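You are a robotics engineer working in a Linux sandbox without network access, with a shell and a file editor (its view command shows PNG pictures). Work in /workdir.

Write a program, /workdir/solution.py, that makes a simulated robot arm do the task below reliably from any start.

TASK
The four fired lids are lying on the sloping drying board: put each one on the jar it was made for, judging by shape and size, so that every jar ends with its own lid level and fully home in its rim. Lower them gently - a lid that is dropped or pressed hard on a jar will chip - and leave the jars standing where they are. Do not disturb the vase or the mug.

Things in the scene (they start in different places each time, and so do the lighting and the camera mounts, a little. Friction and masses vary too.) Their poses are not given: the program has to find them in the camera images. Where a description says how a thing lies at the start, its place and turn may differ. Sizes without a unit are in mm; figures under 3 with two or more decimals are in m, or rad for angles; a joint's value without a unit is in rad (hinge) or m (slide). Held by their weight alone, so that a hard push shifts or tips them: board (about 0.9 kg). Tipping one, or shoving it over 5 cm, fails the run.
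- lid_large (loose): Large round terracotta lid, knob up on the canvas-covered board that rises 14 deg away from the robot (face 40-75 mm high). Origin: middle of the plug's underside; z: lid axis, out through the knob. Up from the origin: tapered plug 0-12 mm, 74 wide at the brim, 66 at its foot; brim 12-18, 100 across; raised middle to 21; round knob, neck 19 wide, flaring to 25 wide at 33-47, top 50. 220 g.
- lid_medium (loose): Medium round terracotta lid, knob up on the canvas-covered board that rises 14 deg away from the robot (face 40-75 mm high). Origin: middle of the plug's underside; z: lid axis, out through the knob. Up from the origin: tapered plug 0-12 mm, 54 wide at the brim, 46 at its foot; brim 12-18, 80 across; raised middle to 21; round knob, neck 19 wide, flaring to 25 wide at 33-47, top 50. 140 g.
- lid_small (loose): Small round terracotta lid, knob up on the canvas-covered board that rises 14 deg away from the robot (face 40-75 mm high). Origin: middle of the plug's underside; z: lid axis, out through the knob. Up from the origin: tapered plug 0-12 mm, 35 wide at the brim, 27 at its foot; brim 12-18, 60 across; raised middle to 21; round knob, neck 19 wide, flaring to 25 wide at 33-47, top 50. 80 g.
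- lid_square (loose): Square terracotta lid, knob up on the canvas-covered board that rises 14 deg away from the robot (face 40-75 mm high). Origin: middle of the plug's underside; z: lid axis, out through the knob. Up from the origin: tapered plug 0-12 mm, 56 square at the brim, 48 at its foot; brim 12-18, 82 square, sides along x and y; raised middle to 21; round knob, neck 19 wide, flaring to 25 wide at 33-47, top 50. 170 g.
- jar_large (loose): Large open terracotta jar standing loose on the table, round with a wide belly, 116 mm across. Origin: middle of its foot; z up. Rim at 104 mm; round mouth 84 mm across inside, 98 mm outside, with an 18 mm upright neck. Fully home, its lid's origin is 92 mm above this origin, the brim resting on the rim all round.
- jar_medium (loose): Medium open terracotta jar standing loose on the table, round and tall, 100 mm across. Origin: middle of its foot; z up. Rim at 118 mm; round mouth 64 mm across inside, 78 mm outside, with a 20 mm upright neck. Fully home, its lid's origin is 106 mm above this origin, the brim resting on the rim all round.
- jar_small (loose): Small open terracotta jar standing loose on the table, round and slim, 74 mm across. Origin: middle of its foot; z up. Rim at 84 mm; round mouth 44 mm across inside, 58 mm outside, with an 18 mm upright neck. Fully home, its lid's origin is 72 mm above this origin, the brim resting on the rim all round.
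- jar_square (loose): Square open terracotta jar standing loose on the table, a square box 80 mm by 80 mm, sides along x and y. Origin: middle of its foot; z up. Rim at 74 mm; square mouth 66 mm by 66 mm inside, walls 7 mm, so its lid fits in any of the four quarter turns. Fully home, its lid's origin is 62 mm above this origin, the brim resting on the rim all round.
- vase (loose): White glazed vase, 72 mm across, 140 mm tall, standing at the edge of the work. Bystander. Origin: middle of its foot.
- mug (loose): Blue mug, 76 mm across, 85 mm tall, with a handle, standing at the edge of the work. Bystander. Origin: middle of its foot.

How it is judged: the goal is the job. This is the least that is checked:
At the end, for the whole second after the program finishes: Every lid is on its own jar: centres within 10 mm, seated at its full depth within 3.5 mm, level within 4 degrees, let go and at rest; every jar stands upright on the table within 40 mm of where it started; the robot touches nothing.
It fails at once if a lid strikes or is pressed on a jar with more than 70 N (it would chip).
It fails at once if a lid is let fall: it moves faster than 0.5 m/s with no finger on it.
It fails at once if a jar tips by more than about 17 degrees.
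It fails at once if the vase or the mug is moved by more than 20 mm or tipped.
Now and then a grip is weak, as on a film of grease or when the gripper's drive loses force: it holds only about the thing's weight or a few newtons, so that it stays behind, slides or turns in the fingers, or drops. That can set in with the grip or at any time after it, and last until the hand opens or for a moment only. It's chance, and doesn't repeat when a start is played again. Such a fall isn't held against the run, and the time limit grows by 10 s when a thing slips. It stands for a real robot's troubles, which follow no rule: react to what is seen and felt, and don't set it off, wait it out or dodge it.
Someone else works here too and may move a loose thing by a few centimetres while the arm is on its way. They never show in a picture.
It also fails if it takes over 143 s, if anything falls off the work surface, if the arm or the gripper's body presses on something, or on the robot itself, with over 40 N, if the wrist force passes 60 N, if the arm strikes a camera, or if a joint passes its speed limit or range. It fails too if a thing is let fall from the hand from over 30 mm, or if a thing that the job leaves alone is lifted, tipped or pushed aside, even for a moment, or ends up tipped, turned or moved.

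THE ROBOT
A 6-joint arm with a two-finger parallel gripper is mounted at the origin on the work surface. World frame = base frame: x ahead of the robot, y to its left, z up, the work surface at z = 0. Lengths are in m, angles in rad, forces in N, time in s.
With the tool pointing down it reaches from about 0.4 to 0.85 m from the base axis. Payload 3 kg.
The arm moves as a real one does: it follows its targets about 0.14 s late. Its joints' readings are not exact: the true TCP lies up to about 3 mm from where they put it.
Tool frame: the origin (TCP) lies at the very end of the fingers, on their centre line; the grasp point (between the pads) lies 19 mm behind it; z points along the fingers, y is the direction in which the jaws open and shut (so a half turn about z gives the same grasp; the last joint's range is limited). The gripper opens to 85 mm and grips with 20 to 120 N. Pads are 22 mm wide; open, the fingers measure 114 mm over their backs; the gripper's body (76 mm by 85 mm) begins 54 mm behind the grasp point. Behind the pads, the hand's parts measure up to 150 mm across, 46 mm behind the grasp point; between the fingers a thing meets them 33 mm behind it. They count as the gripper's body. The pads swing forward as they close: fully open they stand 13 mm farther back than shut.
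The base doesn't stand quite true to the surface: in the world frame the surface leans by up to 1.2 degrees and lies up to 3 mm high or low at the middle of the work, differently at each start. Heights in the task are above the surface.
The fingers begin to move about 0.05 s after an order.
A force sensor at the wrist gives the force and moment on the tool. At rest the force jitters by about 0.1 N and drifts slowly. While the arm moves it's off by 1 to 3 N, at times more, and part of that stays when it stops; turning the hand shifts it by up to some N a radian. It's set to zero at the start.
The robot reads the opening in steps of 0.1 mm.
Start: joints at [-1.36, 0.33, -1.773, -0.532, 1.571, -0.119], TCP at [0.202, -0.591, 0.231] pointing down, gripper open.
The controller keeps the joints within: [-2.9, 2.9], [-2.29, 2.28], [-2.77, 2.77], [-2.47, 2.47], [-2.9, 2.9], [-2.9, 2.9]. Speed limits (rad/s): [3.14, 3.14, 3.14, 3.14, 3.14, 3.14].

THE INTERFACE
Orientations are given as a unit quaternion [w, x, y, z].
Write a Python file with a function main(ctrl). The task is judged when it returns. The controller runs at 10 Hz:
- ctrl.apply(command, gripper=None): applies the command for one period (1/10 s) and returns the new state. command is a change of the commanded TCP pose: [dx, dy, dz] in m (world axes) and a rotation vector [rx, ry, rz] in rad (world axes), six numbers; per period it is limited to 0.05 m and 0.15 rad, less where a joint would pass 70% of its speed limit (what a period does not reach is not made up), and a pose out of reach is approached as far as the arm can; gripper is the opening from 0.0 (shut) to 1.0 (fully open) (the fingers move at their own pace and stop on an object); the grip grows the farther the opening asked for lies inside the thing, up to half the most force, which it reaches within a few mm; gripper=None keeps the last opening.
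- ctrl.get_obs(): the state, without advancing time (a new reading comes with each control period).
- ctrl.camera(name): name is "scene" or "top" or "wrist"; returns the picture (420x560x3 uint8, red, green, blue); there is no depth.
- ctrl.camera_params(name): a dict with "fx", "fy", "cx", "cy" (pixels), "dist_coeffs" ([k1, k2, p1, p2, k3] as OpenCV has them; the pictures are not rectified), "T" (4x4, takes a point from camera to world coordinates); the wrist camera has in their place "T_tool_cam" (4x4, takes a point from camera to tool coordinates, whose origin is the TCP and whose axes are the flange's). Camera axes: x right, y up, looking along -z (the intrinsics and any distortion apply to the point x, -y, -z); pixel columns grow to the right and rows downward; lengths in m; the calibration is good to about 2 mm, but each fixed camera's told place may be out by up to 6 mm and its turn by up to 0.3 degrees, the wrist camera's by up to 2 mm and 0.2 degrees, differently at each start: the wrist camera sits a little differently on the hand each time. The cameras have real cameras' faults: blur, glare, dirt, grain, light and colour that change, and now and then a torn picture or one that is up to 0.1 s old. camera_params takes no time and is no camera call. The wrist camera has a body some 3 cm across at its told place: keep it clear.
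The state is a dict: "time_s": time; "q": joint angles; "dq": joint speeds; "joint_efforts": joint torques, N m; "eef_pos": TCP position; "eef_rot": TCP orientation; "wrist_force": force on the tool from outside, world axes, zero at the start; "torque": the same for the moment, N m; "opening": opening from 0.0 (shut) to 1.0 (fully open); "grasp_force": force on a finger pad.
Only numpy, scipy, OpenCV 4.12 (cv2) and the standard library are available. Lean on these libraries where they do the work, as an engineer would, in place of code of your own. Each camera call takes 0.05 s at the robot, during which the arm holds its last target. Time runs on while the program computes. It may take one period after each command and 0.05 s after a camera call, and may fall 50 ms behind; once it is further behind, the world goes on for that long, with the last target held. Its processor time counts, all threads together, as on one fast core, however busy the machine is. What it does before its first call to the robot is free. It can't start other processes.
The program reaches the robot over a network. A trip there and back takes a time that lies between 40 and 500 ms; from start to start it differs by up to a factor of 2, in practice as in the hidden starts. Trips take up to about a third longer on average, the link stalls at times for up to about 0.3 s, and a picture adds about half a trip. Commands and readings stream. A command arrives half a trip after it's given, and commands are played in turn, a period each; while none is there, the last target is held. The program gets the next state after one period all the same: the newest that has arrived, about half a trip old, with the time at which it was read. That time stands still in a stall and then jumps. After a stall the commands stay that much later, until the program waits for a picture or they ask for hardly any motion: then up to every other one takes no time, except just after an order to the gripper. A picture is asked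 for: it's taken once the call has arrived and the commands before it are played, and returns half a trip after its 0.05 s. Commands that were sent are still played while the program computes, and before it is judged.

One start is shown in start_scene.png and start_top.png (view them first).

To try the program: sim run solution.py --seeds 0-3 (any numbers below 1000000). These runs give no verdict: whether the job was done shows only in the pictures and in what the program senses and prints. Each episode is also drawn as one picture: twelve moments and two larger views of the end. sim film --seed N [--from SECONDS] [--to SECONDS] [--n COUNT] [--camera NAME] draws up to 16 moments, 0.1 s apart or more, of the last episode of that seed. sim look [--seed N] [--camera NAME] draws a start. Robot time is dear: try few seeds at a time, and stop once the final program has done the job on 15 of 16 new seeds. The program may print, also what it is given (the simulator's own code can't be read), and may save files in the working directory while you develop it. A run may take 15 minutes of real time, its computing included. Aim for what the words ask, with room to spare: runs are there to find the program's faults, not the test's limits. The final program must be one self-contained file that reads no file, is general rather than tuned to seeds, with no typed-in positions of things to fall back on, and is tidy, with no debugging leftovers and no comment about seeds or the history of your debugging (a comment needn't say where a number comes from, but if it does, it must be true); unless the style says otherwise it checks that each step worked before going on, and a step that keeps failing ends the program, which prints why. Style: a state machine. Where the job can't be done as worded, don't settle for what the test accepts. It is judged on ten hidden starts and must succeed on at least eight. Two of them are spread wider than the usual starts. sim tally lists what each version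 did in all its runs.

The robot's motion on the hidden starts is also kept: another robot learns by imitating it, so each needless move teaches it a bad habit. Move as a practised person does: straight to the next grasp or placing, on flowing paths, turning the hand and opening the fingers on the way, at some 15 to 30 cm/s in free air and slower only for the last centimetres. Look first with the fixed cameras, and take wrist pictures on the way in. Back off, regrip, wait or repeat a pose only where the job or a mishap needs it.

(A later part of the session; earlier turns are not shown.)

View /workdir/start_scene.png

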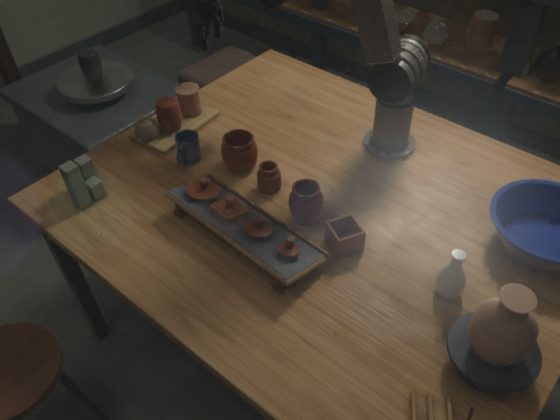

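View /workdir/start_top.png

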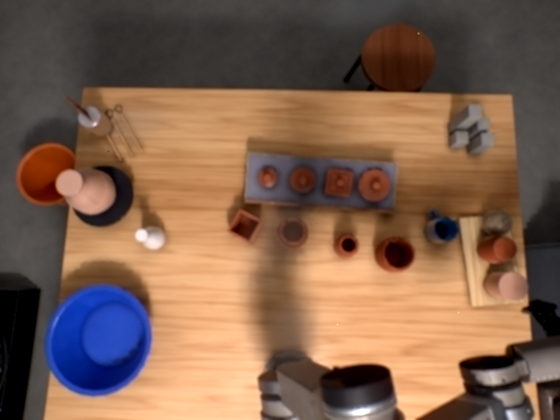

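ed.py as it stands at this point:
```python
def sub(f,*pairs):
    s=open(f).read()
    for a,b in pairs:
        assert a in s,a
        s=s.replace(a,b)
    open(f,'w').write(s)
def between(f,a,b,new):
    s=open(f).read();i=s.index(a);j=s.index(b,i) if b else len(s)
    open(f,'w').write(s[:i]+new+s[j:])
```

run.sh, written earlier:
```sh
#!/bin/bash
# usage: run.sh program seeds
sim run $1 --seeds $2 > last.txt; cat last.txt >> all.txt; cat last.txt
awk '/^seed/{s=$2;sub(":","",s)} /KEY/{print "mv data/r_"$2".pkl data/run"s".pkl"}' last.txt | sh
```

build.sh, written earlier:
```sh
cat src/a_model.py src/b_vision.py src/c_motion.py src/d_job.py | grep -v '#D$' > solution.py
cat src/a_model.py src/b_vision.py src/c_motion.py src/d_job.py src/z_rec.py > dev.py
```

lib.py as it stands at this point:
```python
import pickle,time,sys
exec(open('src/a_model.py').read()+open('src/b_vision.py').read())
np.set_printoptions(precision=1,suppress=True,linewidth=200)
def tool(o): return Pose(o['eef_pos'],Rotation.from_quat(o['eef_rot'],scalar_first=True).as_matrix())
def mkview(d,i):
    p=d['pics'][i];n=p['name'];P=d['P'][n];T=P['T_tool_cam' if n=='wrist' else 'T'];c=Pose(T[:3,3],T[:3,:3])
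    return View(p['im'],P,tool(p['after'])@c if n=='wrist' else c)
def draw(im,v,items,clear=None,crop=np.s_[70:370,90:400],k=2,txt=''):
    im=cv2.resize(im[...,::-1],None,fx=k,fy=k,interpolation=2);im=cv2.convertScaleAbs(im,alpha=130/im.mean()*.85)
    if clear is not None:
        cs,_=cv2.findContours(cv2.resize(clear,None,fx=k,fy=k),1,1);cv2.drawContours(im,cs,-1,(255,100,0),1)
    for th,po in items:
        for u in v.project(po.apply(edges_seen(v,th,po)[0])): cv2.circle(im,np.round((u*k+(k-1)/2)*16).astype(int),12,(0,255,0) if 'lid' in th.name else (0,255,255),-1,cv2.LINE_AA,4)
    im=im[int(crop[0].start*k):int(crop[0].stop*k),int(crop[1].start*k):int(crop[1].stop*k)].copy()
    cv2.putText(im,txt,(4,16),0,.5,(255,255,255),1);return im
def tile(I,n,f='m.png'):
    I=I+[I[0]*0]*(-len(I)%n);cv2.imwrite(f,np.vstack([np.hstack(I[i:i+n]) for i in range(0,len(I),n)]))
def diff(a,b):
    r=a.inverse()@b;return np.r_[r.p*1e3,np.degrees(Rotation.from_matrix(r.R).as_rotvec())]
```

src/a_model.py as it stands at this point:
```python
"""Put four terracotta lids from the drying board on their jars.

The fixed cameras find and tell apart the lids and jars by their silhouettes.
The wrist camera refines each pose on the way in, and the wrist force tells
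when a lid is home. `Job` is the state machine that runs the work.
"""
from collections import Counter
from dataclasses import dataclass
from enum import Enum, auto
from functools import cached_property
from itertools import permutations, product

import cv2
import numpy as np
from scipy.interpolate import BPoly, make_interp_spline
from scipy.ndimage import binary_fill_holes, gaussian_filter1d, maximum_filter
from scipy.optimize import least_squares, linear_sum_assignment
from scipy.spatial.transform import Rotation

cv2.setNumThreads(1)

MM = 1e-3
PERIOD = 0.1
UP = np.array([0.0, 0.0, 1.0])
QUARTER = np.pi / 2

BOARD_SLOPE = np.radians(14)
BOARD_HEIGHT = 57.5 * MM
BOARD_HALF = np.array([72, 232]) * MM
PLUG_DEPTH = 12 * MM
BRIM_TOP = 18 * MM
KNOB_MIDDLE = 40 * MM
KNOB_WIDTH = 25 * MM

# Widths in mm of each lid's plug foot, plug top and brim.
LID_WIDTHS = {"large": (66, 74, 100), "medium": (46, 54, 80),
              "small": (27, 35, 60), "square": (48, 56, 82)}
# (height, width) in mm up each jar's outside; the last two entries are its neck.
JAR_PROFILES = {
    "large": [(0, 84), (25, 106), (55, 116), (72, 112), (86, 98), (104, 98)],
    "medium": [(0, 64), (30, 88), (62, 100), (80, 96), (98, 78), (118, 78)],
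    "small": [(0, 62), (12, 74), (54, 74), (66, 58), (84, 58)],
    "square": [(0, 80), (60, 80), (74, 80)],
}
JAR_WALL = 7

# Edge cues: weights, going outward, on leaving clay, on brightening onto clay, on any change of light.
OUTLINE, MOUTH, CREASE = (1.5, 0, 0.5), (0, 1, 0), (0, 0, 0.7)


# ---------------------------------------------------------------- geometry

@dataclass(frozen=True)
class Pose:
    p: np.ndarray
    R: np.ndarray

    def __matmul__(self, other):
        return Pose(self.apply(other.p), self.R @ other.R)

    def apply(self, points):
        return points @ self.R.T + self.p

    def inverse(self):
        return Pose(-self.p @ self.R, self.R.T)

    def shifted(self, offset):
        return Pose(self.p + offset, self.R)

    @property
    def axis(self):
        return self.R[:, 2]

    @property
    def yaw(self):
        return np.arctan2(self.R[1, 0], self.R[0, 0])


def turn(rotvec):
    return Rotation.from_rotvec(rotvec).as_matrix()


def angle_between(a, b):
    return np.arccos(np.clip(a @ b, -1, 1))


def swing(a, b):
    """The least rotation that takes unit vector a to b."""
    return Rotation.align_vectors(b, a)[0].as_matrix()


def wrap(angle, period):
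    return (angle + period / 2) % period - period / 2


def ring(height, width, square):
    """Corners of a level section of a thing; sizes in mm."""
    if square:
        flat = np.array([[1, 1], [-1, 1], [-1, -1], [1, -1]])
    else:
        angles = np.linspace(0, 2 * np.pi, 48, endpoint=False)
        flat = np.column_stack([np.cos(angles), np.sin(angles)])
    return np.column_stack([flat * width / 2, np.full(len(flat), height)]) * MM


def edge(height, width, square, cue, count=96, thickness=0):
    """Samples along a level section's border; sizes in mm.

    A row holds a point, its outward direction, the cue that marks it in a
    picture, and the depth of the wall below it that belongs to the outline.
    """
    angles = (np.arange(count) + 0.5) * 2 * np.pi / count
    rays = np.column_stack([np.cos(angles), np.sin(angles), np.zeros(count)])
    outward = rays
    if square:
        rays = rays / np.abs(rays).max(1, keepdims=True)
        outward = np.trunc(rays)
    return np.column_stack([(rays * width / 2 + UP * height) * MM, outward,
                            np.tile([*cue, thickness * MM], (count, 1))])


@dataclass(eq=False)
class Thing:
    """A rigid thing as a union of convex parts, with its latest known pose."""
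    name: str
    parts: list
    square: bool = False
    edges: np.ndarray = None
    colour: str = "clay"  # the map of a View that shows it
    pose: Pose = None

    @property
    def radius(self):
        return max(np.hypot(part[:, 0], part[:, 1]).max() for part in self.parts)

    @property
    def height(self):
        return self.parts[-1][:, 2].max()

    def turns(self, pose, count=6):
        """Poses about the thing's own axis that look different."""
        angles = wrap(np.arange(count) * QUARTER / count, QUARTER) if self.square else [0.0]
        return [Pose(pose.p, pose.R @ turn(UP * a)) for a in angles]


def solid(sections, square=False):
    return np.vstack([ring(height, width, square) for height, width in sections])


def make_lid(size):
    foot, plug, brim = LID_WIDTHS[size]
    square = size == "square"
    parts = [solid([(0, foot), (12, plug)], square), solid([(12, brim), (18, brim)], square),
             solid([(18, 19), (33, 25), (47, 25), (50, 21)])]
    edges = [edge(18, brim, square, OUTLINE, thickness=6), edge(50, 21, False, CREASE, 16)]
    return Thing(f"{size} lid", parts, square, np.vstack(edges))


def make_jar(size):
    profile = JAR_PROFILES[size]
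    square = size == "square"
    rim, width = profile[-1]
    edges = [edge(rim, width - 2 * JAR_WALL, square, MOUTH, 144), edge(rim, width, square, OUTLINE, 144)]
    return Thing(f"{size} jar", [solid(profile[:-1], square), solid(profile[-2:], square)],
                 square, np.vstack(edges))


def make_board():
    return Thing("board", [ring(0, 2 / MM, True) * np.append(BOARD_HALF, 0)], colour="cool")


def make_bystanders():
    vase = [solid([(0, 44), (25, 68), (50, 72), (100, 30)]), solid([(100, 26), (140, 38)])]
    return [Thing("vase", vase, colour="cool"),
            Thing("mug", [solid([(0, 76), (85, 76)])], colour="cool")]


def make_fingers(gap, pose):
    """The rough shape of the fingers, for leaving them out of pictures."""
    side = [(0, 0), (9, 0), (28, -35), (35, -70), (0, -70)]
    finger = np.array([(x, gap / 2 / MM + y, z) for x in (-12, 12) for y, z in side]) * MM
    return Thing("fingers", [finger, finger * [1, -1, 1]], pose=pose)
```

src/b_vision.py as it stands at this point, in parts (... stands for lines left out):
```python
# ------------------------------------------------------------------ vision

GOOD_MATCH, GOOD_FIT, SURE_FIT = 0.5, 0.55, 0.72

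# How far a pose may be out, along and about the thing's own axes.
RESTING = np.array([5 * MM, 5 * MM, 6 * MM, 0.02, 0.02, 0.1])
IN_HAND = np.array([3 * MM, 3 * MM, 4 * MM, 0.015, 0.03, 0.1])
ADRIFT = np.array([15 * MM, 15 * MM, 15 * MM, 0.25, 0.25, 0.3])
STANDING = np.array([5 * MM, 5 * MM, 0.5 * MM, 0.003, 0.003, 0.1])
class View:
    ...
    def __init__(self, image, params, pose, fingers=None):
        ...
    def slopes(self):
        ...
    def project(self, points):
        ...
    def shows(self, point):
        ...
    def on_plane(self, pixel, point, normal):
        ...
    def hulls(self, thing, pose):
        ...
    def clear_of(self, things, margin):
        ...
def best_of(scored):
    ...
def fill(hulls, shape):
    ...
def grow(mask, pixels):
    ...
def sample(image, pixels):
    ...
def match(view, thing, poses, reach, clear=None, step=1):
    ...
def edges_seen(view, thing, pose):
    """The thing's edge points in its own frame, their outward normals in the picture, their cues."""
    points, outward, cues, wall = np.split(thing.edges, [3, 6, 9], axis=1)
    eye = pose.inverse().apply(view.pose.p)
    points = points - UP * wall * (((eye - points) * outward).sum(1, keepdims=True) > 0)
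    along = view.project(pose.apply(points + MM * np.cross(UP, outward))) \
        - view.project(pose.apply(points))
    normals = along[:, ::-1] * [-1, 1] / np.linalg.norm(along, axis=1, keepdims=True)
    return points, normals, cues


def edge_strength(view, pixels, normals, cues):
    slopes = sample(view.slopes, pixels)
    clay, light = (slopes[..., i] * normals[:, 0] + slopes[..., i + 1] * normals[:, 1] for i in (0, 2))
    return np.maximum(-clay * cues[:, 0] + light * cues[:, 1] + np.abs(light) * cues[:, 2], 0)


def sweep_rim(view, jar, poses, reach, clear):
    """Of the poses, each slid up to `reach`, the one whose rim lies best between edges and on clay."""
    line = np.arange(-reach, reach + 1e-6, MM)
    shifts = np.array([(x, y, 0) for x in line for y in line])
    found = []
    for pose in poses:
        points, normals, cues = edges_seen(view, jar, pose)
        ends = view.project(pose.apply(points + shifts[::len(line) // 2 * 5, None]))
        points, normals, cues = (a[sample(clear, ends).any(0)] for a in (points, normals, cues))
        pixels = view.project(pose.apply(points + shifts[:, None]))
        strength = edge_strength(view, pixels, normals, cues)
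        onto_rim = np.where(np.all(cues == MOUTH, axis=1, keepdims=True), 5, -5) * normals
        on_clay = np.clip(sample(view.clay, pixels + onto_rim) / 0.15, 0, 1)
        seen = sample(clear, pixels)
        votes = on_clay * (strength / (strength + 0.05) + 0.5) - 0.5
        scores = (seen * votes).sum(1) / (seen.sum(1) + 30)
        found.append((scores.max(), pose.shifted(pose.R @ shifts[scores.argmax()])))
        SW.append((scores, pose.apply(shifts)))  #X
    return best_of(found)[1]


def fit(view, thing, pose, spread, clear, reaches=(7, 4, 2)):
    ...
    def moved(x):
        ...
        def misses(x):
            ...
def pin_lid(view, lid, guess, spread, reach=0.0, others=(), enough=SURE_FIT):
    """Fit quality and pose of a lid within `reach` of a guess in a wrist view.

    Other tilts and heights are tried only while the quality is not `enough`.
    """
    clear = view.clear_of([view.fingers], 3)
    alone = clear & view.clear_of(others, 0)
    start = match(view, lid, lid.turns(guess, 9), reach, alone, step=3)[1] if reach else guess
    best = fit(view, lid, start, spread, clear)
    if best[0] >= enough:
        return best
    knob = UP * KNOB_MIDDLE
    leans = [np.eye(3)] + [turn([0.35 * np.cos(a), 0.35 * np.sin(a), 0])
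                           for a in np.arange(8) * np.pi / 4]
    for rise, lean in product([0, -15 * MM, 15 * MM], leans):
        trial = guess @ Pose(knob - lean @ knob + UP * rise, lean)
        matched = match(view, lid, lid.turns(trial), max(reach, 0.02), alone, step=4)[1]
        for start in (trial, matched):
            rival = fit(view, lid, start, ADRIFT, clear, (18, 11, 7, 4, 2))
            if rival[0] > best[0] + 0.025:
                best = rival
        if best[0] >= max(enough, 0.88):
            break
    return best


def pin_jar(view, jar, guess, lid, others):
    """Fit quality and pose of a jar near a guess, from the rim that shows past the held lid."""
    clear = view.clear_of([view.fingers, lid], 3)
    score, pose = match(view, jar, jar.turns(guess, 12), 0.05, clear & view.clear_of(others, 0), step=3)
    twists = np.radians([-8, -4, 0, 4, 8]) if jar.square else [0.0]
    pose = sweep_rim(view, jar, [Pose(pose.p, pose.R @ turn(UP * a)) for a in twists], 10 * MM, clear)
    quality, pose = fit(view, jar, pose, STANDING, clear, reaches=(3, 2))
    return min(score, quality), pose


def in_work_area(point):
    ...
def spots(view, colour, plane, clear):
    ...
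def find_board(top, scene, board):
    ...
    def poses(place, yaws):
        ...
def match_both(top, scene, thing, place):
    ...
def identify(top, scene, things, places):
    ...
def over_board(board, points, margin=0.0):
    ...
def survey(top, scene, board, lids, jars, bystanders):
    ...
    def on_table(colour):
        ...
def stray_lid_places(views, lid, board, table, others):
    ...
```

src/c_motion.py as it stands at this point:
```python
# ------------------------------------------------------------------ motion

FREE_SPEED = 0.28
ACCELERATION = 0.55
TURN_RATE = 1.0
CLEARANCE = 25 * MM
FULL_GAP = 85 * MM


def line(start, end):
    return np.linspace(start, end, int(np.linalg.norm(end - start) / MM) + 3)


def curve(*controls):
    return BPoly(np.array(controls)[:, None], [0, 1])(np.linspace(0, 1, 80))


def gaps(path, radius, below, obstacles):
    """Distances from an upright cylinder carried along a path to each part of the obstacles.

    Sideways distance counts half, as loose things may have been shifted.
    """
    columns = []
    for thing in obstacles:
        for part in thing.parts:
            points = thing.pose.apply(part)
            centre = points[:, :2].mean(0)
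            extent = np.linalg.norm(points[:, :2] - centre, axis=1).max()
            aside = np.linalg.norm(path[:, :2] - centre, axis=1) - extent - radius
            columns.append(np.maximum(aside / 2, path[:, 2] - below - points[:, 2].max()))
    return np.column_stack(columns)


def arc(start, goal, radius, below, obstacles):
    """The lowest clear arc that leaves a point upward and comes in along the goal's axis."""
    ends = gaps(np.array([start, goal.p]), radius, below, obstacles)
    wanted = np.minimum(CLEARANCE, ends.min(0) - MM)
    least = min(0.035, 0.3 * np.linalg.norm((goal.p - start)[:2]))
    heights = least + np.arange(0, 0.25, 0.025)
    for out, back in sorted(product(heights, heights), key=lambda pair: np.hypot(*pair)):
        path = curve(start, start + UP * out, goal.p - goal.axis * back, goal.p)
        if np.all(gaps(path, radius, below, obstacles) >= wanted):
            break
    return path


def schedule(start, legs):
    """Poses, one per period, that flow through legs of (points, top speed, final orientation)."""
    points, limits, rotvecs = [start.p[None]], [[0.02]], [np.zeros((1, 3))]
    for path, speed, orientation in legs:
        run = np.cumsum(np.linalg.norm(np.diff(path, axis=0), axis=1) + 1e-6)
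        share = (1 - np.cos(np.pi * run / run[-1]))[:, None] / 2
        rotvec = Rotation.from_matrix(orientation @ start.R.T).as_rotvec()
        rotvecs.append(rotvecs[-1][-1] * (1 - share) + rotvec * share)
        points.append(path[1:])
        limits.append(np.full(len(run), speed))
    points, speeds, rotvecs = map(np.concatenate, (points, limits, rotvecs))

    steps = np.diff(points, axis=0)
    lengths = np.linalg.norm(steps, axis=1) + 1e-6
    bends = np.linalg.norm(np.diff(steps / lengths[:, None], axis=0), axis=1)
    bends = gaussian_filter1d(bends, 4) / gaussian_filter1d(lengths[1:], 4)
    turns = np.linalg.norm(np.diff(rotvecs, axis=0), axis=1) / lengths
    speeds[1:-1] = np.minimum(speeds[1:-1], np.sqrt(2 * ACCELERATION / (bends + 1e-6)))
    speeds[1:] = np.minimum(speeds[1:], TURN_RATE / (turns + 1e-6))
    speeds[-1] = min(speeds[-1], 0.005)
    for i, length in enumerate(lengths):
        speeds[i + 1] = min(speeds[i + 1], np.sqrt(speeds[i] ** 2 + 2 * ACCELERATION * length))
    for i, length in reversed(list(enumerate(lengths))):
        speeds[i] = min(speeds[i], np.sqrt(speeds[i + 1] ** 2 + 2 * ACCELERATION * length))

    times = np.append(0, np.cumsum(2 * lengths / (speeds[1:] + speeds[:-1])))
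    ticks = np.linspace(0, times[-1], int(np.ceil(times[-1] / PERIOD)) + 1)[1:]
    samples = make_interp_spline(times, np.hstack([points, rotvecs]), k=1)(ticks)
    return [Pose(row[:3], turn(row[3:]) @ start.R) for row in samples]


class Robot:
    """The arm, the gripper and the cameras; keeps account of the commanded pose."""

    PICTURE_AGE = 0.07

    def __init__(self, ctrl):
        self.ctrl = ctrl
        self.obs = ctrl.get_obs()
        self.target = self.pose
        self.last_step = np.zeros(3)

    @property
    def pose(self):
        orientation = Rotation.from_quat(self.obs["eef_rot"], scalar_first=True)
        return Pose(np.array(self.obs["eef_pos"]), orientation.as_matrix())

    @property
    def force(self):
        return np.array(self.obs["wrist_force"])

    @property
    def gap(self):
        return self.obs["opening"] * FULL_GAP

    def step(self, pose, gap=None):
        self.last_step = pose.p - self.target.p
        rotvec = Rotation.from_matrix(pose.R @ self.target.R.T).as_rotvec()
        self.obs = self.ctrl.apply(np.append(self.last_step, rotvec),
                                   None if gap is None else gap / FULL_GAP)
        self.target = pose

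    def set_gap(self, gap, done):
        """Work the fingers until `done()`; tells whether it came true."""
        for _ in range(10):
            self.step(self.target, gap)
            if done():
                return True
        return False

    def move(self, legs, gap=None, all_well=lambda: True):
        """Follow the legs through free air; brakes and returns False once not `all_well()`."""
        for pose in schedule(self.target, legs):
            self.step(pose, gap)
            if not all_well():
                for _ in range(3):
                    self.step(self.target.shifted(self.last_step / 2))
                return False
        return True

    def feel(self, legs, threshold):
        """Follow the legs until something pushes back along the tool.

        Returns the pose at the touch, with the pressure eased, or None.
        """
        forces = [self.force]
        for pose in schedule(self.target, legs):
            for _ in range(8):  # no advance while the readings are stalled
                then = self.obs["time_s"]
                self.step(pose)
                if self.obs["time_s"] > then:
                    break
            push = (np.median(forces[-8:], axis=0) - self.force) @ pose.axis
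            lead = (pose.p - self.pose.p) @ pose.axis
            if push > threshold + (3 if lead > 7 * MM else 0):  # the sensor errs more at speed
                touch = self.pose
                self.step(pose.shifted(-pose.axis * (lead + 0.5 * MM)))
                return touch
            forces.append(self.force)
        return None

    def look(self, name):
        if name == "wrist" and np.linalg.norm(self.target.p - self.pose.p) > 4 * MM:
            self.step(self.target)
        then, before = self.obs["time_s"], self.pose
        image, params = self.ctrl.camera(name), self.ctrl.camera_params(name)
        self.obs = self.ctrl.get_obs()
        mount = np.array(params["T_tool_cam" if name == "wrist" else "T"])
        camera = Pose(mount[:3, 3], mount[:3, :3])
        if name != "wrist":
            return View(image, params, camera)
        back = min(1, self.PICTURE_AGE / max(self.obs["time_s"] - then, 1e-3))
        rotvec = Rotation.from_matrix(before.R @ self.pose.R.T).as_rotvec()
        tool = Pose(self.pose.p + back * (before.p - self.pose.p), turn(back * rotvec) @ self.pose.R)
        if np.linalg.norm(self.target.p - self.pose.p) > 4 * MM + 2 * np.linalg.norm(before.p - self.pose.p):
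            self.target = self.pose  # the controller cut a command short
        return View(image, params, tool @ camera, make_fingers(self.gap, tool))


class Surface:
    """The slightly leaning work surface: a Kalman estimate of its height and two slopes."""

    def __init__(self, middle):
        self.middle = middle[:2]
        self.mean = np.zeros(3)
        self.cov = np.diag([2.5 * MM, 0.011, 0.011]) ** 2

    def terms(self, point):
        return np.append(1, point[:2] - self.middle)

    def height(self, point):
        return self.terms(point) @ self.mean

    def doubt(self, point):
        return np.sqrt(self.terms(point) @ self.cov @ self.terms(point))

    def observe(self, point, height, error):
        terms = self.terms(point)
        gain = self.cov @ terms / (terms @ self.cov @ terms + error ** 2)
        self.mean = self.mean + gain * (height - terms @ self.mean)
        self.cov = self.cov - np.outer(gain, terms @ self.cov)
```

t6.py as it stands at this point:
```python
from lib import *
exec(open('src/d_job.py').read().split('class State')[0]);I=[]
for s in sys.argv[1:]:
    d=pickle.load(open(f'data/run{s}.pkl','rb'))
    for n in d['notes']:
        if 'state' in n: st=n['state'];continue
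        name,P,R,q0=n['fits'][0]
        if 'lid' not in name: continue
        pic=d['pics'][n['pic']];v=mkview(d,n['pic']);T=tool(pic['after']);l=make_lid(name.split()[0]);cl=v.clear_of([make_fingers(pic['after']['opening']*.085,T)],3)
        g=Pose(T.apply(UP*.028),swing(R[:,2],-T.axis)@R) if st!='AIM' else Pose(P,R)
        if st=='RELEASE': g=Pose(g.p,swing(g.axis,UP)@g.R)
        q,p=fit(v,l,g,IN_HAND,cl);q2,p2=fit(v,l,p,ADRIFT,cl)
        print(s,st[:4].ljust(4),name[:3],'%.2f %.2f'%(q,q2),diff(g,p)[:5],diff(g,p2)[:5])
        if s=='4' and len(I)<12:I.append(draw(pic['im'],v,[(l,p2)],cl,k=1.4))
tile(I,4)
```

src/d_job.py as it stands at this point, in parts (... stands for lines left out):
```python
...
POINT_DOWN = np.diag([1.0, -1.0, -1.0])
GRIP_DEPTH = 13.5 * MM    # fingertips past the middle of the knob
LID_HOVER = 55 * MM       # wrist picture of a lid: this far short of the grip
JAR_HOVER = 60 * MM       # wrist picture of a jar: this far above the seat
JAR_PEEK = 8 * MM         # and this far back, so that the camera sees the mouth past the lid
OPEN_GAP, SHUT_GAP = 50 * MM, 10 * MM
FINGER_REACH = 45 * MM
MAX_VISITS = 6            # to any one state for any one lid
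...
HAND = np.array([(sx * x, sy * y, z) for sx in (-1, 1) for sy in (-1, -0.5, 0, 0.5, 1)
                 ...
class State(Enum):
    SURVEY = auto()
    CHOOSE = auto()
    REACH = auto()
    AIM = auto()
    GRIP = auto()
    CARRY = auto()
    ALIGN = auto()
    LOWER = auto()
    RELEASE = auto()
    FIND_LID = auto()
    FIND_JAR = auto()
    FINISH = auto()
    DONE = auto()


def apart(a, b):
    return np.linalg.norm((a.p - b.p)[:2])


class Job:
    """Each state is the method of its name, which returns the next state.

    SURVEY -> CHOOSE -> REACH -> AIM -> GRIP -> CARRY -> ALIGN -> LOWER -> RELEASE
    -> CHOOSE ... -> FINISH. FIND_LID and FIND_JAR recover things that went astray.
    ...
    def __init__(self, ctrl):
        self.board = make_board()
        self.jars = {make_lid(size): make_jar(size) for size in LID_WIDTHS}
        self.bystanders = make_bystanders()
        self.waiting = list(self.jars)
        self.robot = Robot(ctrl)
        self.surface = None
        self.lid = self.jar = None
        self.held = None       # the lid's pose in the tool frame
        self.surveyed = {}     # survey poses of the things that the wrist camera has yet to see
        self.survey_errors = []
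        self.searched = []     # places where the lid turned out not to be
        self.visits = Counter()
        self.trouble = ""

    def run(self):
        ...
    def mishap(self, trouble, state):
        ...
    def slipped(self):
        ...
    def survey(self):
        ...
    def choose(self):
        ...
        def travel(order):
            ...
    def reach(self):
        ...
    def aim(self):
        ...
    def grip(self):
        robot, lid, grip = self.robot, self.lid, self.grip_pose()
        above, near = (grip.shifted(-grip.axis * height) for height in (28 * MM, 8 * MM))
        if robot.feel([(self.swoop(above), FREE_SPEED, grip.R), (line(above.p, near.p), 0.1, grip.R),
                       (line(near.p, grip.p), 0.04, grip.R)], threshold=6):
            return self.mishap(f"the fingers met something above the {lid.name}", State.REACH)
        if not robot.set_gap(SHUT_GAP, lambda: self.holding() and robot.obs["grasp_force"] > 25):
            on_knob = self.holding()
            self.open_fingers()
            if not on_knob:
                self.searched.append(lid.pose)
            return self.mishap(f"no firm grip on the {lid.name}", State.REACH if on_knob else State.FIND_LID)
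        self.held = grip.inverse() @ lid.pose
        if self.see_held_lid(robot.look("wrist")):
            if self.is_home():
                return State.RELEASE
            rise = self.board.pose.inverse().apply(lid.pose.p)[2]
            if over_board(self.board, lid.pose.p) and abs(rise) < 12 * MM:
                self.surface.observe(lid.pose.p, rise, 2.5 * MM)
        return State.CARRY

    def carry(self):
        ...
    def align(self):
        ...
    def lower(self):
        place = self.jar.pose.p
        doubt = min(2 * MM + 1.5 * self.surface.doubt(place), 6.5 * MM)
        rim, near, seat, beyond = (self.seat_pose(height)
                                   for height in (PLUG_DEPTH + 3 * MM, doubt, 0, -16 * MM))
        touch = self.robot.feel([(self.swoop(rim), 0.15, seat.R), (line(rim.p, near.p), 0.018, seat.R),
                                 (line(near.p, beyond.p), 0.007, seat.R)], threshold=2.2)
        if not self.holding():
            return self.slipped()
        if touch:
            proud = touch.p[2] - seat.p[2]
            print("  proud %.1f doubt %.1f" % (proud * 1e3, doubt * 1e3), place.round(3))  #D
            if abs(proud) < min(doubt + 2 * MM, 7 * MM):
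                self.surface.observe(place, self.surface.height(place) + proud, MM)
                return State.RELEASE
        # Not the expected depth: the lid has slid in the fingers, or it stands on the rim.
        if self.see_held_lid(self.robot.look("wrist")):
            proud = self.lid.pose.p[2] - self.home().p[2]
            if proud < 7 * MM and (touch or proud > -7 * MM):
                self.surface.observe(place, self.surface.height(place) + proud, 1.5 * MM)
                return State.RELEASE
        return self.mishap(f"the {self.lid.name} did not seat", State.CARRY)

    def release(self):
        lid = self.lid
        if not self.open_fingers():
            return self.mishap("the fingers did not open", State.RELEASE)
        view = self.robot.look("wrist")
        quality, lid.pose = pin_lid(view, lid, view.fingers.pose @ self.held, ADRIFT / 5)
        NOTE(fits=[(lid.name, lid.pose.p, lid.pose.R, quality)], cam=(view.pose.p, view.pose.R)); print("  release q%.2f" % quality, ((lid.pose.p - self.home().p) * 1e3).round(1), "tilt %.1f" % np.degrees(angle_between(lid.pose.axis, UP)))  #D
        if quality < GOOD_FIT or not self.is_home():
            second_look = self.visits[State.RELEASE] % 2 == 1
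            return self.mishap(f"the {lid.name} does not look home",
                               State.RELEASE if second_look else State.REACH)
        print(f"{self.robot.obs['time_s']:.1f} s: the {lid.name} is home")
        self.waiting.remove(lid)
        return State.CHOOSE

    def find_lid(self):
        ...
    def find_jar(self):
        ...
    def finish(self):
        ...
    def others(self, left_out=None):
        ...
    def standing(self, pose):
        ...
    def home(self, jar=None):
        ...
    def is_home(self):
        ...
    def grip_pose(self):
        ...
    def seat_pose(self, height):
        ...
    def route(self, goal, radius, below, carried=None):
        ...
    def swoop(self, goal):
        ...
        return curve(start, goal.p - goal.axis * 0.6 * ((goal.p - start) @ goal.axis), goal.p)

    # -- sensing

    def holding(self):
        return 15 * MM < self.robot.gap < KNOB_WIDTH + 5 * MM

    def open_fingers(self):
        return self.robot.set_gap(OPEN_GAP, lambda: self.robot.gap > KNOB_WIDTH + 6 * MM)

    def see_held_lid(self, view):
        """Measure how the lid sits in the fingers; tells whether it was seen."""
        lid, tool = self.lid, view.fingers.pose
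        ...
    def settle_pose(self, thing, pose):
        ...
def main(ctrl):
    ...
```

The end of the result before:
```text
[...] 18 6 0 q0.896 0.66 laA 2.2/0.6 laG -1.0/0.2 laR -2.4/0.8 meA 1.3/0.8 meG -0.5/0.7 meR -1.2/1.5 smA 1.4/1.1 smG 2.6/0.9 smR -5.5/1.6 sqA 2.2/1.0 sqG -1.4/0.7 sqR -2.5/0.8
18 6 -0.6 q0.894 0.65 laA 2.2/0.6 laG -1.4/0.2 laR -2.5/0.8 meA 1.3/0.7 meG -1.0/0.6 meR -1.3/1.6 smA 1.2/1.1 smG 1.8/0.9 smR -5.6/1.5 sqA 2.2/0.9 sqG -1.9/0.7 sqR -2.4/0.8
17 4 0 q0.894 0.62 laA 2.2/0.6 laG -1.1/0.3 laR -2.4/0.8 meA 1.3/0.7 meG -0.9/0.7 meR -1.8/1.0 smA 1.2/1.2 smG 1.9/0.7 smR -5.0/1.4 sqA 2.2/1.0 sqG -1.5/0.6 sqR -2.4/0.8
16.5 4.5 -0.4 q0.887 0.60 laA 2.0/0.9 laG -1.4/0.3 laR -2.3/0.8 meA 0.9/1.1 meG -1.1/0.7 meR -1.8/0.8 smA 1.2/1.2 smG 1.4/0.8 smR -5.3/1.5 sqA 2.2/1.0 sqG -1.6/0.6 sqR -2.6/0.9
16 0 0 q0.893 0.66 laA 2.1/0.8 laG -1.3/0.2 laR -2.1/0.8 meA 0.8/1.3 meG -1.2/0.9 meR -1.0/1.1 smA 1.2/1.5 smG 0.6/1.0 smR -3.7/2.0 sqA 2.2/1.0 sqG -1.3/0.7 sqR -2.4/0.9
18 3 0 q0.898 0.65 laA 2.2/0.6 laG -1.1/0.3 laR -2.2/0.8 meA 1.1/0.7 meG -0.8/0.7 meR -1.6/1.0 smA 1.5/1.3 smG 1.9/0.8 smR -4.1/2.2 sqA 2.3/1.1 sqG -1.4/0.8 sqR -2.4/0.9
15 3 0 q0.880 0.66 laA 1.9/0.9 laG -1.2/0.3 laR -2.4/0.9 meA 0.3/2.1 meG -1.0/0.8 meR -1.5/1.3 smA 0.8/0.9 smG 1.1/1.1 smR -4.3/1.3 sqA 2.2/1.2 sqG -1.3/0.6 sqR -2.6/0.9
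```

```bash
cd /workdir; python3 - <<'E'
from ed import *
sub('src/a_model.py',("count=96, thickness=0","count=96"),
('''    """Samples along a level section's border; sizes in mm.

    A row holds a point, its outward direction, the cue that marks it in a
    picture, and the depth of the wall below it that belongs to the outline.
    """''','''    """Rows of point, outward direction and cue along a level section's border; sizes in mm."""'''),
('''outward,
                            np.tile([*cue, thickness * MM], (count, 1))])''',"outward, np.tile(cue, (count, 1))])"),
("edge(18, brim, square, OUTLINE, thickness=6)","edge(16, brim, square, OUTLINE)"),("square, OUTLINE, 144","square, RIM, 144"),
("OUTLINE, MOUTH, CREASE = (1.5, 0, 0.5),","OUTLINE, RIM, MOUTH, CREASE = (1.5, 0, 0.5), (1.5, -0.2, 0.4),"),("on brightening onto clay,","on brightening,"))
sub('src/b_vision.py',('''    points, outward, cues, wall = np.split(thing.edges, [3, 6, 9], axis=1)
    eye = pose.inverse().apply(view.pose.p)
    points = points - UP * wall * (((eye - points) * outward).sum(1, keepdims=True) > 0)
''',"    points, outward, cues = np.split(thing.edges, 3, axis=1)\n"),
("        SW.append((scores, pose.apply(shifts)))  #X\n",""),
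("def sweep_rim(view, jar, poses, reach, clear):","def sweep_rim(view, jar, poses, expected, clear):"),
('''each slid up to `reach`, the one whose rim lies best between edges and on clay."""
    line = np.arange(-reach, reach + 1e-6, MM)
    shifts = np.array([(x, y, 0) for x in line for y in line])
''','''each slid up to 10 mm, the one whose rim lies best between edges and on clay.

    Near ties go to the pose by the `expected` place.
    """
    shifts = np.array(list(product(range(-10, 11), range(-10, 11), [0]))) * MM
'''),("shifts[::len(line) // 2 * 5, None]","shifts[::40, None]"),
("(seen.sum(1) + 30)\n","""(seen.sum(1) + 30)
        astray = np.linalg.norm(pose.apply(shifts) - expected, axis=1)
        scores += 0.05 * np.exp(-(astray / (7 * MM)) ** 2)
"""),("in twists], 10 * MM, clear)","in twists], guess.p, clear)"),
("GOOD_MATCH, GOOD_FIT, SURE_FIT = 0.5, 0.55, 0.72","GOOD_MATCH, GOOD_FIT, SURE_FIT = 0.45, 0.5, 0.68"),
("    knob = UP * KNOB_MIDDLE\n","    bar = best[0] + 0.3 * (1 - best[0])  # another pose must fit clearly better\n    knob = UP * KNOB_MIDDLE\n"),
("rival[0] > best[0] + 0.025","rival[0] > max(best[0], bar)"))
sub('src/c_motion.py',("Returns the pose at the touch, with the pressure eased, or None.","Eases the pressure and returns the Touch, or None if there was none."),
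("forces = [self.force]","wrenches = [self.wrench]"),
("            push = (np.median(forces[-8:], axis=0) - self.force) @ pose.axis\n","            unloaded = np.median(wrenches[-8:], axis=0)\n            push = (unloaded - self.wrench)[:3] @ pose.axis\n"),
("threshold + (3 if lead > 7 * MM else 0)","threshold + np.interp(lead, [2 * MM, 10 * MM], [0, 4])"),
("""                touch = self.pose
                self.step(pose.shifted(-pose.axis * (lead + 0.5 * MM)))
                return touch
            forces.append(self.force)""","""                place = self.pose.p
                self.step(pose.shifted(-pose.axis * (lead + 0.5 * MM)))
                force, moment = np.split(self.wrench - unloaded, 2)
                moment = moment - np.cross(pose.axis * self.SENSOR_DEPTH, force)
                return Touch(place, np.cross(UP, moment) / max(force[2], 2))
            wrenches.append(self.wrench)"""),
('''    def force(self):
        return np.array(self.obs["wrist_force"])''','''    def wrench(self):
        return np.append(self.obs["wrist_force"], self.obs["torque"])'''),
("    PICTURE_AGE = 0.07\n","    PICTURE_AGE = 0.07    # a picture is this much older than the reading that follows it\n    SENSOR_DEPTH = 0.185  # from the force sensor to the underside of a held lid\n"),
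("class Robot:",'''@dataclass(frozen=True)
class Touch:
    place: np.ndarray  # of the TCP
    side: np.ndarray   # level offset of the contact from the tool's axis


class Robot:'''))
sub('src/d_job.py',("touch.p[2]","touch.place[2]"),("0.018, seat.R","0.015, seat.R"),("0.007, seat.R)], threshold=2.2","0.0055, seat.R)], threshold=1.6"),
("min(2 * MM + 1.5 * self.surface.doubt(place), 6.5 * MM)","min(1.5 * MM + 1.5 * self.surface.doubt(place), 6 * MM)"),("min(doubt + 2 * MM, 7 * MM)","min(doubt + 3 * MM, 6.5 * MM)"),
("if proud < 7 * MM and","if proud < 6.5 * MM and"),
("""1.5 * MM)
                return State.RELEASE
""","""1.5 * MM)
                return State.RELEASE
            if touch and np.linalg.norm(touch.side) > 5 * MM and self.visits[State.LOWER] % 3:
                self.caught_side = touch.side / np.linalg.norm(touch.side)
                return self.mishap(f"the {self.lid.name} caught on the rim", State.SIDESTEP)
"""),
("    def release(self):",'''    def sidestep(self):
        """Lift the plug off the rim and move it away from the side where it caught."""
        self.jar.pose = self.jar.pose.shifted(-self.caught_side * 7 * MM)
        start, goal = self.robot.target, self.seat_pose(PLUG_DEPTH + 5 * MM)
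        self.robot.move([(curve(start.p, np.append(start.p[:2], goal.p[2]), goal.p), 0.05, goal.R)])
        return State.LOWER

    def release(self):'''),
("    RELEASE = auto()","    SIDESTEP = auto()\n    RELEASE = auto()"),
("FIND_LID and FIND_JAR recover things that went astray.","SIDESTEP, FIND_LID and FIND_JAR deal with mishaps."),
("        self.surveyed = {} ","        self.caught_side = None\n        self.surveyed = {} "),
('''        if not robot.set_gap(SHUT_GAP, lambda: self.holding() and robot.obs["grasp_force"] > 25):
''','''        robot.set_gap(SHUT_GAP, self.firm)
        view = robot.look("wrist")
        if not self.firm():
'''),('''        if self.see_held_lid(robot.look("wrist")):''',"        if self.see_held_lid(view):"),
("    def open_fingers",'''    def firm(self):
        return self.holding() and self.robot.obs["grasp_force"] > 30

    def open_fingers'''))
E
sh build.sh
cat > t11.py <<'E'
from lib import *
import lib,glob,itertools
M=[]
def lsa(sc,maximize):
    if len(sc)==4:
        t=sorted(sum(sc[i,c] for i,c in enumerate(p)) for p in itertools.permutations(range(sc.shape[1]),4));M.append(round(float(t[-1]-t[-2]),2))
    return linear_sum_assignment(sc,maximize=True)
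lib.linear_sum_assignment=lsa
for f in sorted(glob.glob('data/run*.pkl')):
    d=pickle.load(open(f,'rb'));M.clear()
    print(f,'%.2f'%survey(mkview(d,0),mkview(d,1),make_board(),[make_lid(s) for s in LID_WIDTHS],[make_jar(s) for s in LID_WIDTHS],make_bystanders()),M)
E
python3 t11.py; ./run.sh dev.py 6 | grep -v -e KEY -e drawn -e 'is home'; ./run.sh dev.py 11-16 | grep -v -e KEY -e drawn -e 'is home'
```

```text
data/run10.pkl 0.84 [0.19, 0.2]
data/run2.pkl 0.75 [0.13, 0.2]
data/run3.pkl 0.84 [0.19, 0.18]
data/run4.pkl 0.83 [0.18, 0.15]
data/run5.pkl 0.83 [0.19, 0.19]
data/run6.pkl 0.76 [0.15, 0.18]
data/run7.pkl 0.75 [0.18, 0.18]
data/run8.pkl 0.81 [0.17, 0.22]
data/run9.pkl 0.82 [0.17, 0.22]
seed 6: ran (41.6 s, 1.31 s of it while the program computed)
  peaks (forces smoothed over 0.04 s; joint_speed as a share of its limit): {'wrist_N': 11.6, 'joint_speed': 0.29}
  printed:
    survey 0.76
      aim square lid q0.98 [-4.8  1.6  2.8] tilt 11.8
      held q0.99 [ 1.5 -0.9 30. ] [-0.2  0. ]
    6.2 s: the square lid slipped out
      find [(0.41, [0.626, -0.194, 0.058]), (0, [0.534, 0.043, 0.0]), (0, [0.528, -0.122, 0.0]), (0.84, [0.632, -0.2, 0.06]), (0, [0.507, 0.588, 0.0]), (0, [0.704, 0.186, 0.0]), (0.91, [0.633, -0.199, 0.06]), (0.03, [0.646, -0.211, 0.063]), (0.0, [0.436, 0.075, 0.092]), (0.0, [0.444, -0.307, 0.106]), (0.0, [0.448, -0.102, 0.072]), (0.0, [0.358, 0.294, 0.062])]
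      aim square lid q0.95 [-10.3  -3.9  -0.8] tilt 13.0
      held q0.95 [-0.   0.3 29.3] [0.6 0.1]
      held q0.85 [-0.9 -0.1 30.4] [ 0.5 -0.2]
      align q0.57 [ 3.4 -1.3  0.1] yaw -2.5
      proud 5.9 doubt 6.0 [0.362 0.293 0.   ]
      release q0.82 [ 0.4 -0.2 -0.3] tilt 1.3
      aim small lid q0.93 [-0.2 -0.   2.1] tilt 13.9
      held q0.87 [-0.   0.3 28.6] [ 1.9 -0.4]
      held q0.77 [-0.9  0.1 28.8] [ 2.6 -0.4]
      align q0.66 [4.6 0.2 1.6] yaw -0.1
      proud 2.3 doubt 3.9 [ 0.454 -0.102  0.002]
      release q0.85 [ 0.3 -0.2 -2. ] tilt 0.5
      aim large lid q0.97 [ 0.8 -0.6  1.6] tilt 12.0
      held q0.99 [-0.3 -1.1 28.9] [0.1 0.8]
      held q0.94 [-0.5 -1.2 29.7] [-1.  1.]
      align q0.79 [0.8 0.1 4. ] yaw -0.0
      proud -1.4 doubt 2.4 [0.44  0.074 0.004]
      release q0.89 [-0.3 -0.2 -0.9] tilt 1.0
      aim medium lid q0.94 [-2.6 -1.   1.8] tilt 12.7
      held q0.98 [-0.2 -0.  28.5] [ 0.2 -0. ]
      held q0.91 [-0.5 -0.1 29.5] [-0.3 -0.3]
      align q0.78 [ 1.8 -0.   2.2] yaw -0.0
      proud -1.1 doubt 3.6 [ 0.449 -0.308  0.002]
      release q0.86 [-0.1 -0.2 -0.5] tilt 0.3
    All four lids are on their jars.
1 run
seed 11: ran (39.07 s, 0.65 s of it while the program computed)
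  peaks (forces smoothed over 0.04 s; joint_speed as a share of its limit): {'wrist_N': 12.61, 'joint_speed': 0.34}
  printed:
    survey 0.71
      aim small lid q0.95 [ 2.8  1.6 -2.4] tilt 13.9
      held q0.87 [-0.9 -0.2 24.9] [3.5 0. ]
      held q0.87 [-1.9 -0.5 26.2] [4.8 0.1]
      align q0.78 [ 0.8 -1.2 -0.1] yaw 0.0
      proud -2.2 doubt 5.4 [ 0.497  0.053 -0.   ]
      release q0.82 [ 0.4 -0.5 -4.4] tilt 1.7
      aim large lid q0.95 [ 0.4  0.4 -1.5] tilt 14.1
      held q0.99 [-0.3  0.1 28.9] [-0.1 -0.3]
      held q0.91 [-0.6 -0.1 30.3] [-0.9 -0.2]
      align q0.83 [-1.2  0.4 -2.6] yaw 0.1
      proud -4.0 doubt 3.7 [ 0.543  0.167 -0.003]
      release q0.90 [ 0.8 -0.8 -1.5] tilt 1.3
      aim square lid q0.97 [ 1.1  0.2 -0.3] tilt 14.0
      held q0.97 [-0.3  0.2 29. ] [ 0.5 -0.1]
      held q0.94 [-0.7  0.1 30.1] [-0.1 -0.5]
      align q0.71 [ 0.8 -1.6  1.9] yaw 0.8
      proud -4.8 doubt 4.9 [ 0.424 -0.286  0.002]
      release q0.94 [-0.2 -1.  -1.3] tilt 0.6
      aim medium lid q0.98 [-2.8 -1.9 -1.6] tilt 14.2
      held q0.97 [-0.1  0.1 28.5] [ 0.2 -0.3]
      held q0.85 [-0.6 -0.2 30. ] [-0.1 -0.2]
      align q0.86 [-1.9  2.3 -6. ] yaw -0.1
      proud -1.8 doubt 3.6 [ 0.423  0.268 -0.006]
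      release q0.91 [ 0.  -0.5 -1.2] tilt 1.0
    All four lids are on their jars.
seed 12: ran (37.4 s, 0.81 s of it while the program computed)
  peaks (forces smoothed over 0.04 s; joint_speed as a share of its limit): {'wrist_N': 14.62, 'joint_speed': 0.4}
  printed:
    survey 0.83
      aim small lid q0.95 [ 3.  -4.   2.9] tilt 13.9
      held q0.84 [-0.4 -0.5 26. ] [ 2.4 -0.1]
      held q0.85 [-0.9 -0.5 25.4] [ 3.7 -0.4]
      align q0.85 [-0.4  1.9  1.9] yaw 0.0
      proud 4.4 doubt 5.8 [ 0.51  -0.102  0.002]
      release q0.90 [-0.7 -0.2 -5.1] tilt 1.1
      aim medium lid q0.91 [-1.2 -0.4  5.1] tilt 13.6
      held q0.95 [ 0.  -1.2 29.1] [-0.1  0.3]
      held q0.96 [-0.1 -1.1 29.8] [-0.3  0.3]
      align q0.85 [-2.4 -0.7  2.2] yaw 0.0
      proud -4.6 doubt 5.2 [0.4   0.191 0.002]
      release q0.87 [-0.1 -0.5 -1. ] tilt 1.1
      aim large lid q0.94 [-2.6  1.5  0.2] tilt 13.5
      held q0.96 [ 0.1 -0.4 28.8] [-0.3 -0.3]
      held q0.87 [-0.1 -0.6 29.6] [-0.5 -0.5]
      align q0.86 [-5.7  1.4 -5.1] yaw 0.0
      proud -0.1 doubt 3.7 [ 0.323  0.343 -0.005]
      release q0.82 [ 0.2 -0.5 -0.4] tilt 0.7
      aim square lid q0.97 [-0.3 -1.1  2.6] tilt 13.6
      held q0.96 [-0.2 -0.  28.7] [-0.2 -0.4]
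      held q0.96 [-0.5 -0.2 29.7] [-0.6 -0.9]
      align q0.81 [ 2.1 -0.4  6.4] yaw -6.8
      proud -4.5 doubt 4.1 [ 0.386 -0.229  0.006]
      release q0.93 [ 0.8 -0.9 -1.2] tilt 0.5
    All four lids are on their jars.
seed 13: ran (37.46 s, 0.87 s of it while the program computed)
  peaks (forces smoothed over 0.04 s; joint_speed as a share of its limit): {'wrist_N': 14.36, 'joint_speed': 0.4}
  printed:
    survey 0.80
      aim square lid q0.96 [-3.7 -3.2 -0.7] tilt 13.3
      held q0.94 [-0.8  0.2 29. ] [ 0.6 -0.2]
      held q0.98 [-1.2  0.3 29.5] [ 1.1 -0.4]
      align q0.68 [-2.7 -0.5  0.2] yaw -0.3
      proud 0.9 doubt 6.0 [0.563 0.303 0.   ]
      release q0.91 [ 0.2  0.6 -1.8] tilt 2.2
      aim medium lid q0.91 [-2.   1.9 -1.8] tilt 13.3
      held q0.97 [-0.6  1.1 29.3] [ 0.4 -0.1]
      held q0.93 [-0.7  0.8 29.9] [ 0.  -0.1]
      align q0.85 [ 2.7 -1.1  0.1] yaw -0.0
      proud 0.1 doubt 4.1 [0.451 0.045 0.   ]
      release q0.96 [-0.2  0.2 -0.4] tilt 0.5
      aim large lid q0.95 [-0.2 -1.5 -1.8] tilt 13.3
      held q0.96 [-0.6  0.6 28.9] [ 0.3 -0.1]
      held q0.96 [-0.9  0.3 29.5] [ 0.2 -0.1]
      align q0.80 [-0.9 -2.1 -0.9] yaw 0.0
      proud -0.4 doubt 3.1 [ 0.462 -0.113 -0.001]
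      release q0.90 [-0.   0.  -0.8] tilt 0.7
      aim small lid q0.96 [ 0.8  1.4 -2.3] tilt 13.9
      held q0.84 [-0.6  1.  27.4] [ 2.3 -0.1]
      held q0.80 [-1.1  0.6 27.4] [2.9 0.2]
      align q0.86 [-2.8 -1.4 -0.2] yaw 0.3
      proud 1.4 doubt 2.4 [ 0.553  0.127 -0.   ]
      release q0.90 [-0.2 -0.1 -2.7] tilt 0.2
    All four lids are on their jars.
seed 14: ran (37.47 s, 0.94 s of it while the program computed)
  peaks (forces smoothed over 0.04 s; joint_speed as a share of its limit): {'wrist_N': 13.64, 'joint_speed': 0.48}
  printed:
    survey 0.83
      aim square lid q0.94 [ 0.9 -5.7  3.1] tilt 12.9
      held q0.96 [-0.  -0.2 28.7] [-0.4 -0.3]
      held q0.92 [-0.1 -0.3 29.3] [-0.6  0. ]
      align q0.85 [-0.4  1.   1. ] yaw -0.9
      proud -0.9 doubt 6.0 [ 0.448 -0.21   0.001]
      release q0.94 [-0.2 -0.1 -0.9] tilt 1.0
      aim small lid q0.96 [-2.1 -0.3  2.2] tilt 13.5
      held q0.90 [-1.   0.  25.6] [4.1 0.3]
      held q0.90 [-1.2  0.  25.6] [4.7 0.5]
      align q0.89 [-1.6 -0.1  0.1] yaw -6.1
      proud 3.8 doubt 3.4 [ 0.453 -0.072  0.   ]
      release q0.94 [-0.  -0.3 -4.1] tilt 2.0
      aim large lid q0.95 [ 2.8 -0.3  1.2] tilt 13.4
      held q0.94 [-0.1 -0.  28.8] [-0.5  0.3]
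      held q0.93 [-0.2 -0.  29.2] [-0.7  0.2]
      align q0.76 [-1.   0.6  3.4] yaw -1.1
      proud -7.4 doubt 4.5 [0.418 0.153 0.003]
      held q0.85 [-0.4 -0.1 29.1] [-0.8 -0.2]
      release q0.86 [ 0.8  0.1 -2.3] tilt 1.2
      aim medium lid q0.95 [1.2 0.3 0.2] tilt 13.3
      held q0.92 [-0.6  0.  29.1] [-0.2  0.4]
      held q0.94 [-0.3  0.1 28.9] [-0.8  0.1]
      align q0.85 [ 3.4  0.8 -2.1] yaw -0.2
      proud -1.3 doubt 4.2 [ 0.599  0.315 -0.002]
      release q0.89 [-0.1 -0.2 -1.4] tilt 0.2
    All four lids are on their jars.
seed 15: ran (38.84 s, 1.01 s of it while the program computed)
  peaks (forces smoothed over 0.04 s; joint_speed as a share of its limit): {'wrist_N': 13.95, 'joint_speed': 0.34}
  printed:
    survey 0.83
      aim large lid q0.97 [ 3.1 -5.7 -3.9] tilt 13.0
      held q0.93 [-0.5 -2.6 28.5] [-0.   0.5]
      held q0.83 [-0.7 -2.7 29.4] [-0.   0.8]
      align q0.61 [ 5.  -2.6 -0.1] yaw 0.1
      proud 9.6 doubt 6.0 [ 0.576  0.284 -0.   ]
      held q0.91 [ 0.1 -2.6 29. ] [-1.   0.7]
    9.8 s: the large lid caught on the rim
      proud 1.1 doubt 6.0 [ 0.573  0.29  -0.   ]
      release q0.71 [-0.3  0.6 -1. ] tilt 1.0
      aim small lid q0.95 [-2.5  5.5 -1.3] tilt 12.8
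      held q0.82 [-1.7 -1.5 27.3] [ 3. -0.]
      held q0.84 [-2.1 -1.5 26.7] [4.4 0.2]
      align q0.90 [-1.5  2.1 -0. ] yaw 0.0
      proud 3.3 doubt 3.5 [ 0.478  0.169 -0.   ]
      release q0.91 [ 0.2  0.7 -3.6] tilt 1.5
      aim medium lid q0.92 [-0.4  4.2  0.7] tilt 12.5
      held q0.87 [-0.8 -2.7 29.5] [0.1 0.6]
      held q0.93 [-3.3 -2.6 31.7] [2.4 1. ]
      align q0.83 [-2.6  0.8  0.7] yaw 0.1
      proud -4.3 doubt 3.6 [ 0.45  -0.055  0.001]
      release q0.95 [ 0.   0.8 -3. ] tilt 1.3
      aim square lid q0.96 [ 0.7  1.1 -1.3] tilt 12.6
      held q0.93 [-0.7 -2.8 29. ] [-0.2  0.7]
      held q0.90 [-0.5 -2.9 29.3] [-0.8  0.7]
      align q0.74 [ 0.6 -6.7 -5.6] yaw -4.1
      proud -1.8 doubt 3.7 [ 0.43  -0.307 -0.006]
      release q0.90 [ 0.4  0.  -1. ] tilt 1.0
    All four lids are on their jars.
seed 16: ran (37.16 s, 0.89 s of it while the program computed)
  peaks (forces smoothed over 0.04 s; joint_speed as a share of its limit): {'wrist_N': 14.25, 'joint_speed': 0.44}
  printed:
    survey 0.80
      aim small lid q0.93 [1.8 0.5 5.8] tilt 14.3
      held q0.84 [-0.5 -0.9 28. ] [1.9 0. ]
      held q0.85 [-1.1 -0.7 27.5] [2.9 0.2]
      align q0.82 [0.2 4.2 2.5] yaw -0.1
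      proud 5.3 doubt 6.0 [ 0.346 -0.275  0.002]
      release q0.88 [ 0.4 -0.2 -2.5] tilt 0.7
      aim medium lid q0.92 [-0.1 -0.6  7. ] tilt 13.8
      held q0.93 [-0.2 -1.1 29.4] [0.6 0. ]
      held q0.90 [-0.5 -1.  29.7] [ 0.8 -0.2]
      align q0.88 [ 0.2 -2.1 -1.1] yaw 0.1
      proud 1.1 doubt 6.0 [ 0.552  0.275 -0.001]
      release q0.87 [-0.  -0.4 -1. ] tilt 0.8
      aim large lid q0.94 [-1.5 -2.2  3.2] tilt 13.5
      held q0.94 [ 0.4 -0.8 27.8] [ 0.1 -0.1]
      held q0.94 [ 0.1 -0.9 28.6] [-0.  -0.1]
      align q0.88 [-1.4  1.7  4.7] yaw 0.2
      proud -2.0 doubt 2.6 [ 0.417 -0.071  0.005]
      release q0.89 [ 0.3 -0.8 -1.5] tilt 0.9
      aim square lid q0.91 [-1.5 -2.5  5.6] tilt 12.7
      held q0.94 [ 0.  -1.6 29. ] [0.1 0.4]
      held q0.96 [-0.1 -1.7 29.7] [-0.4  1. ]
      align q0.88 [ 0.4 -1.6  1.1] yaw 0.7
      proud 0.7 doubt 3.3 [0.377 0.199 0.001]
      release q0.91 [ 0.2  0.1 -0.2] tilt 0.2
    All four lids are on their jars.
6 run
```

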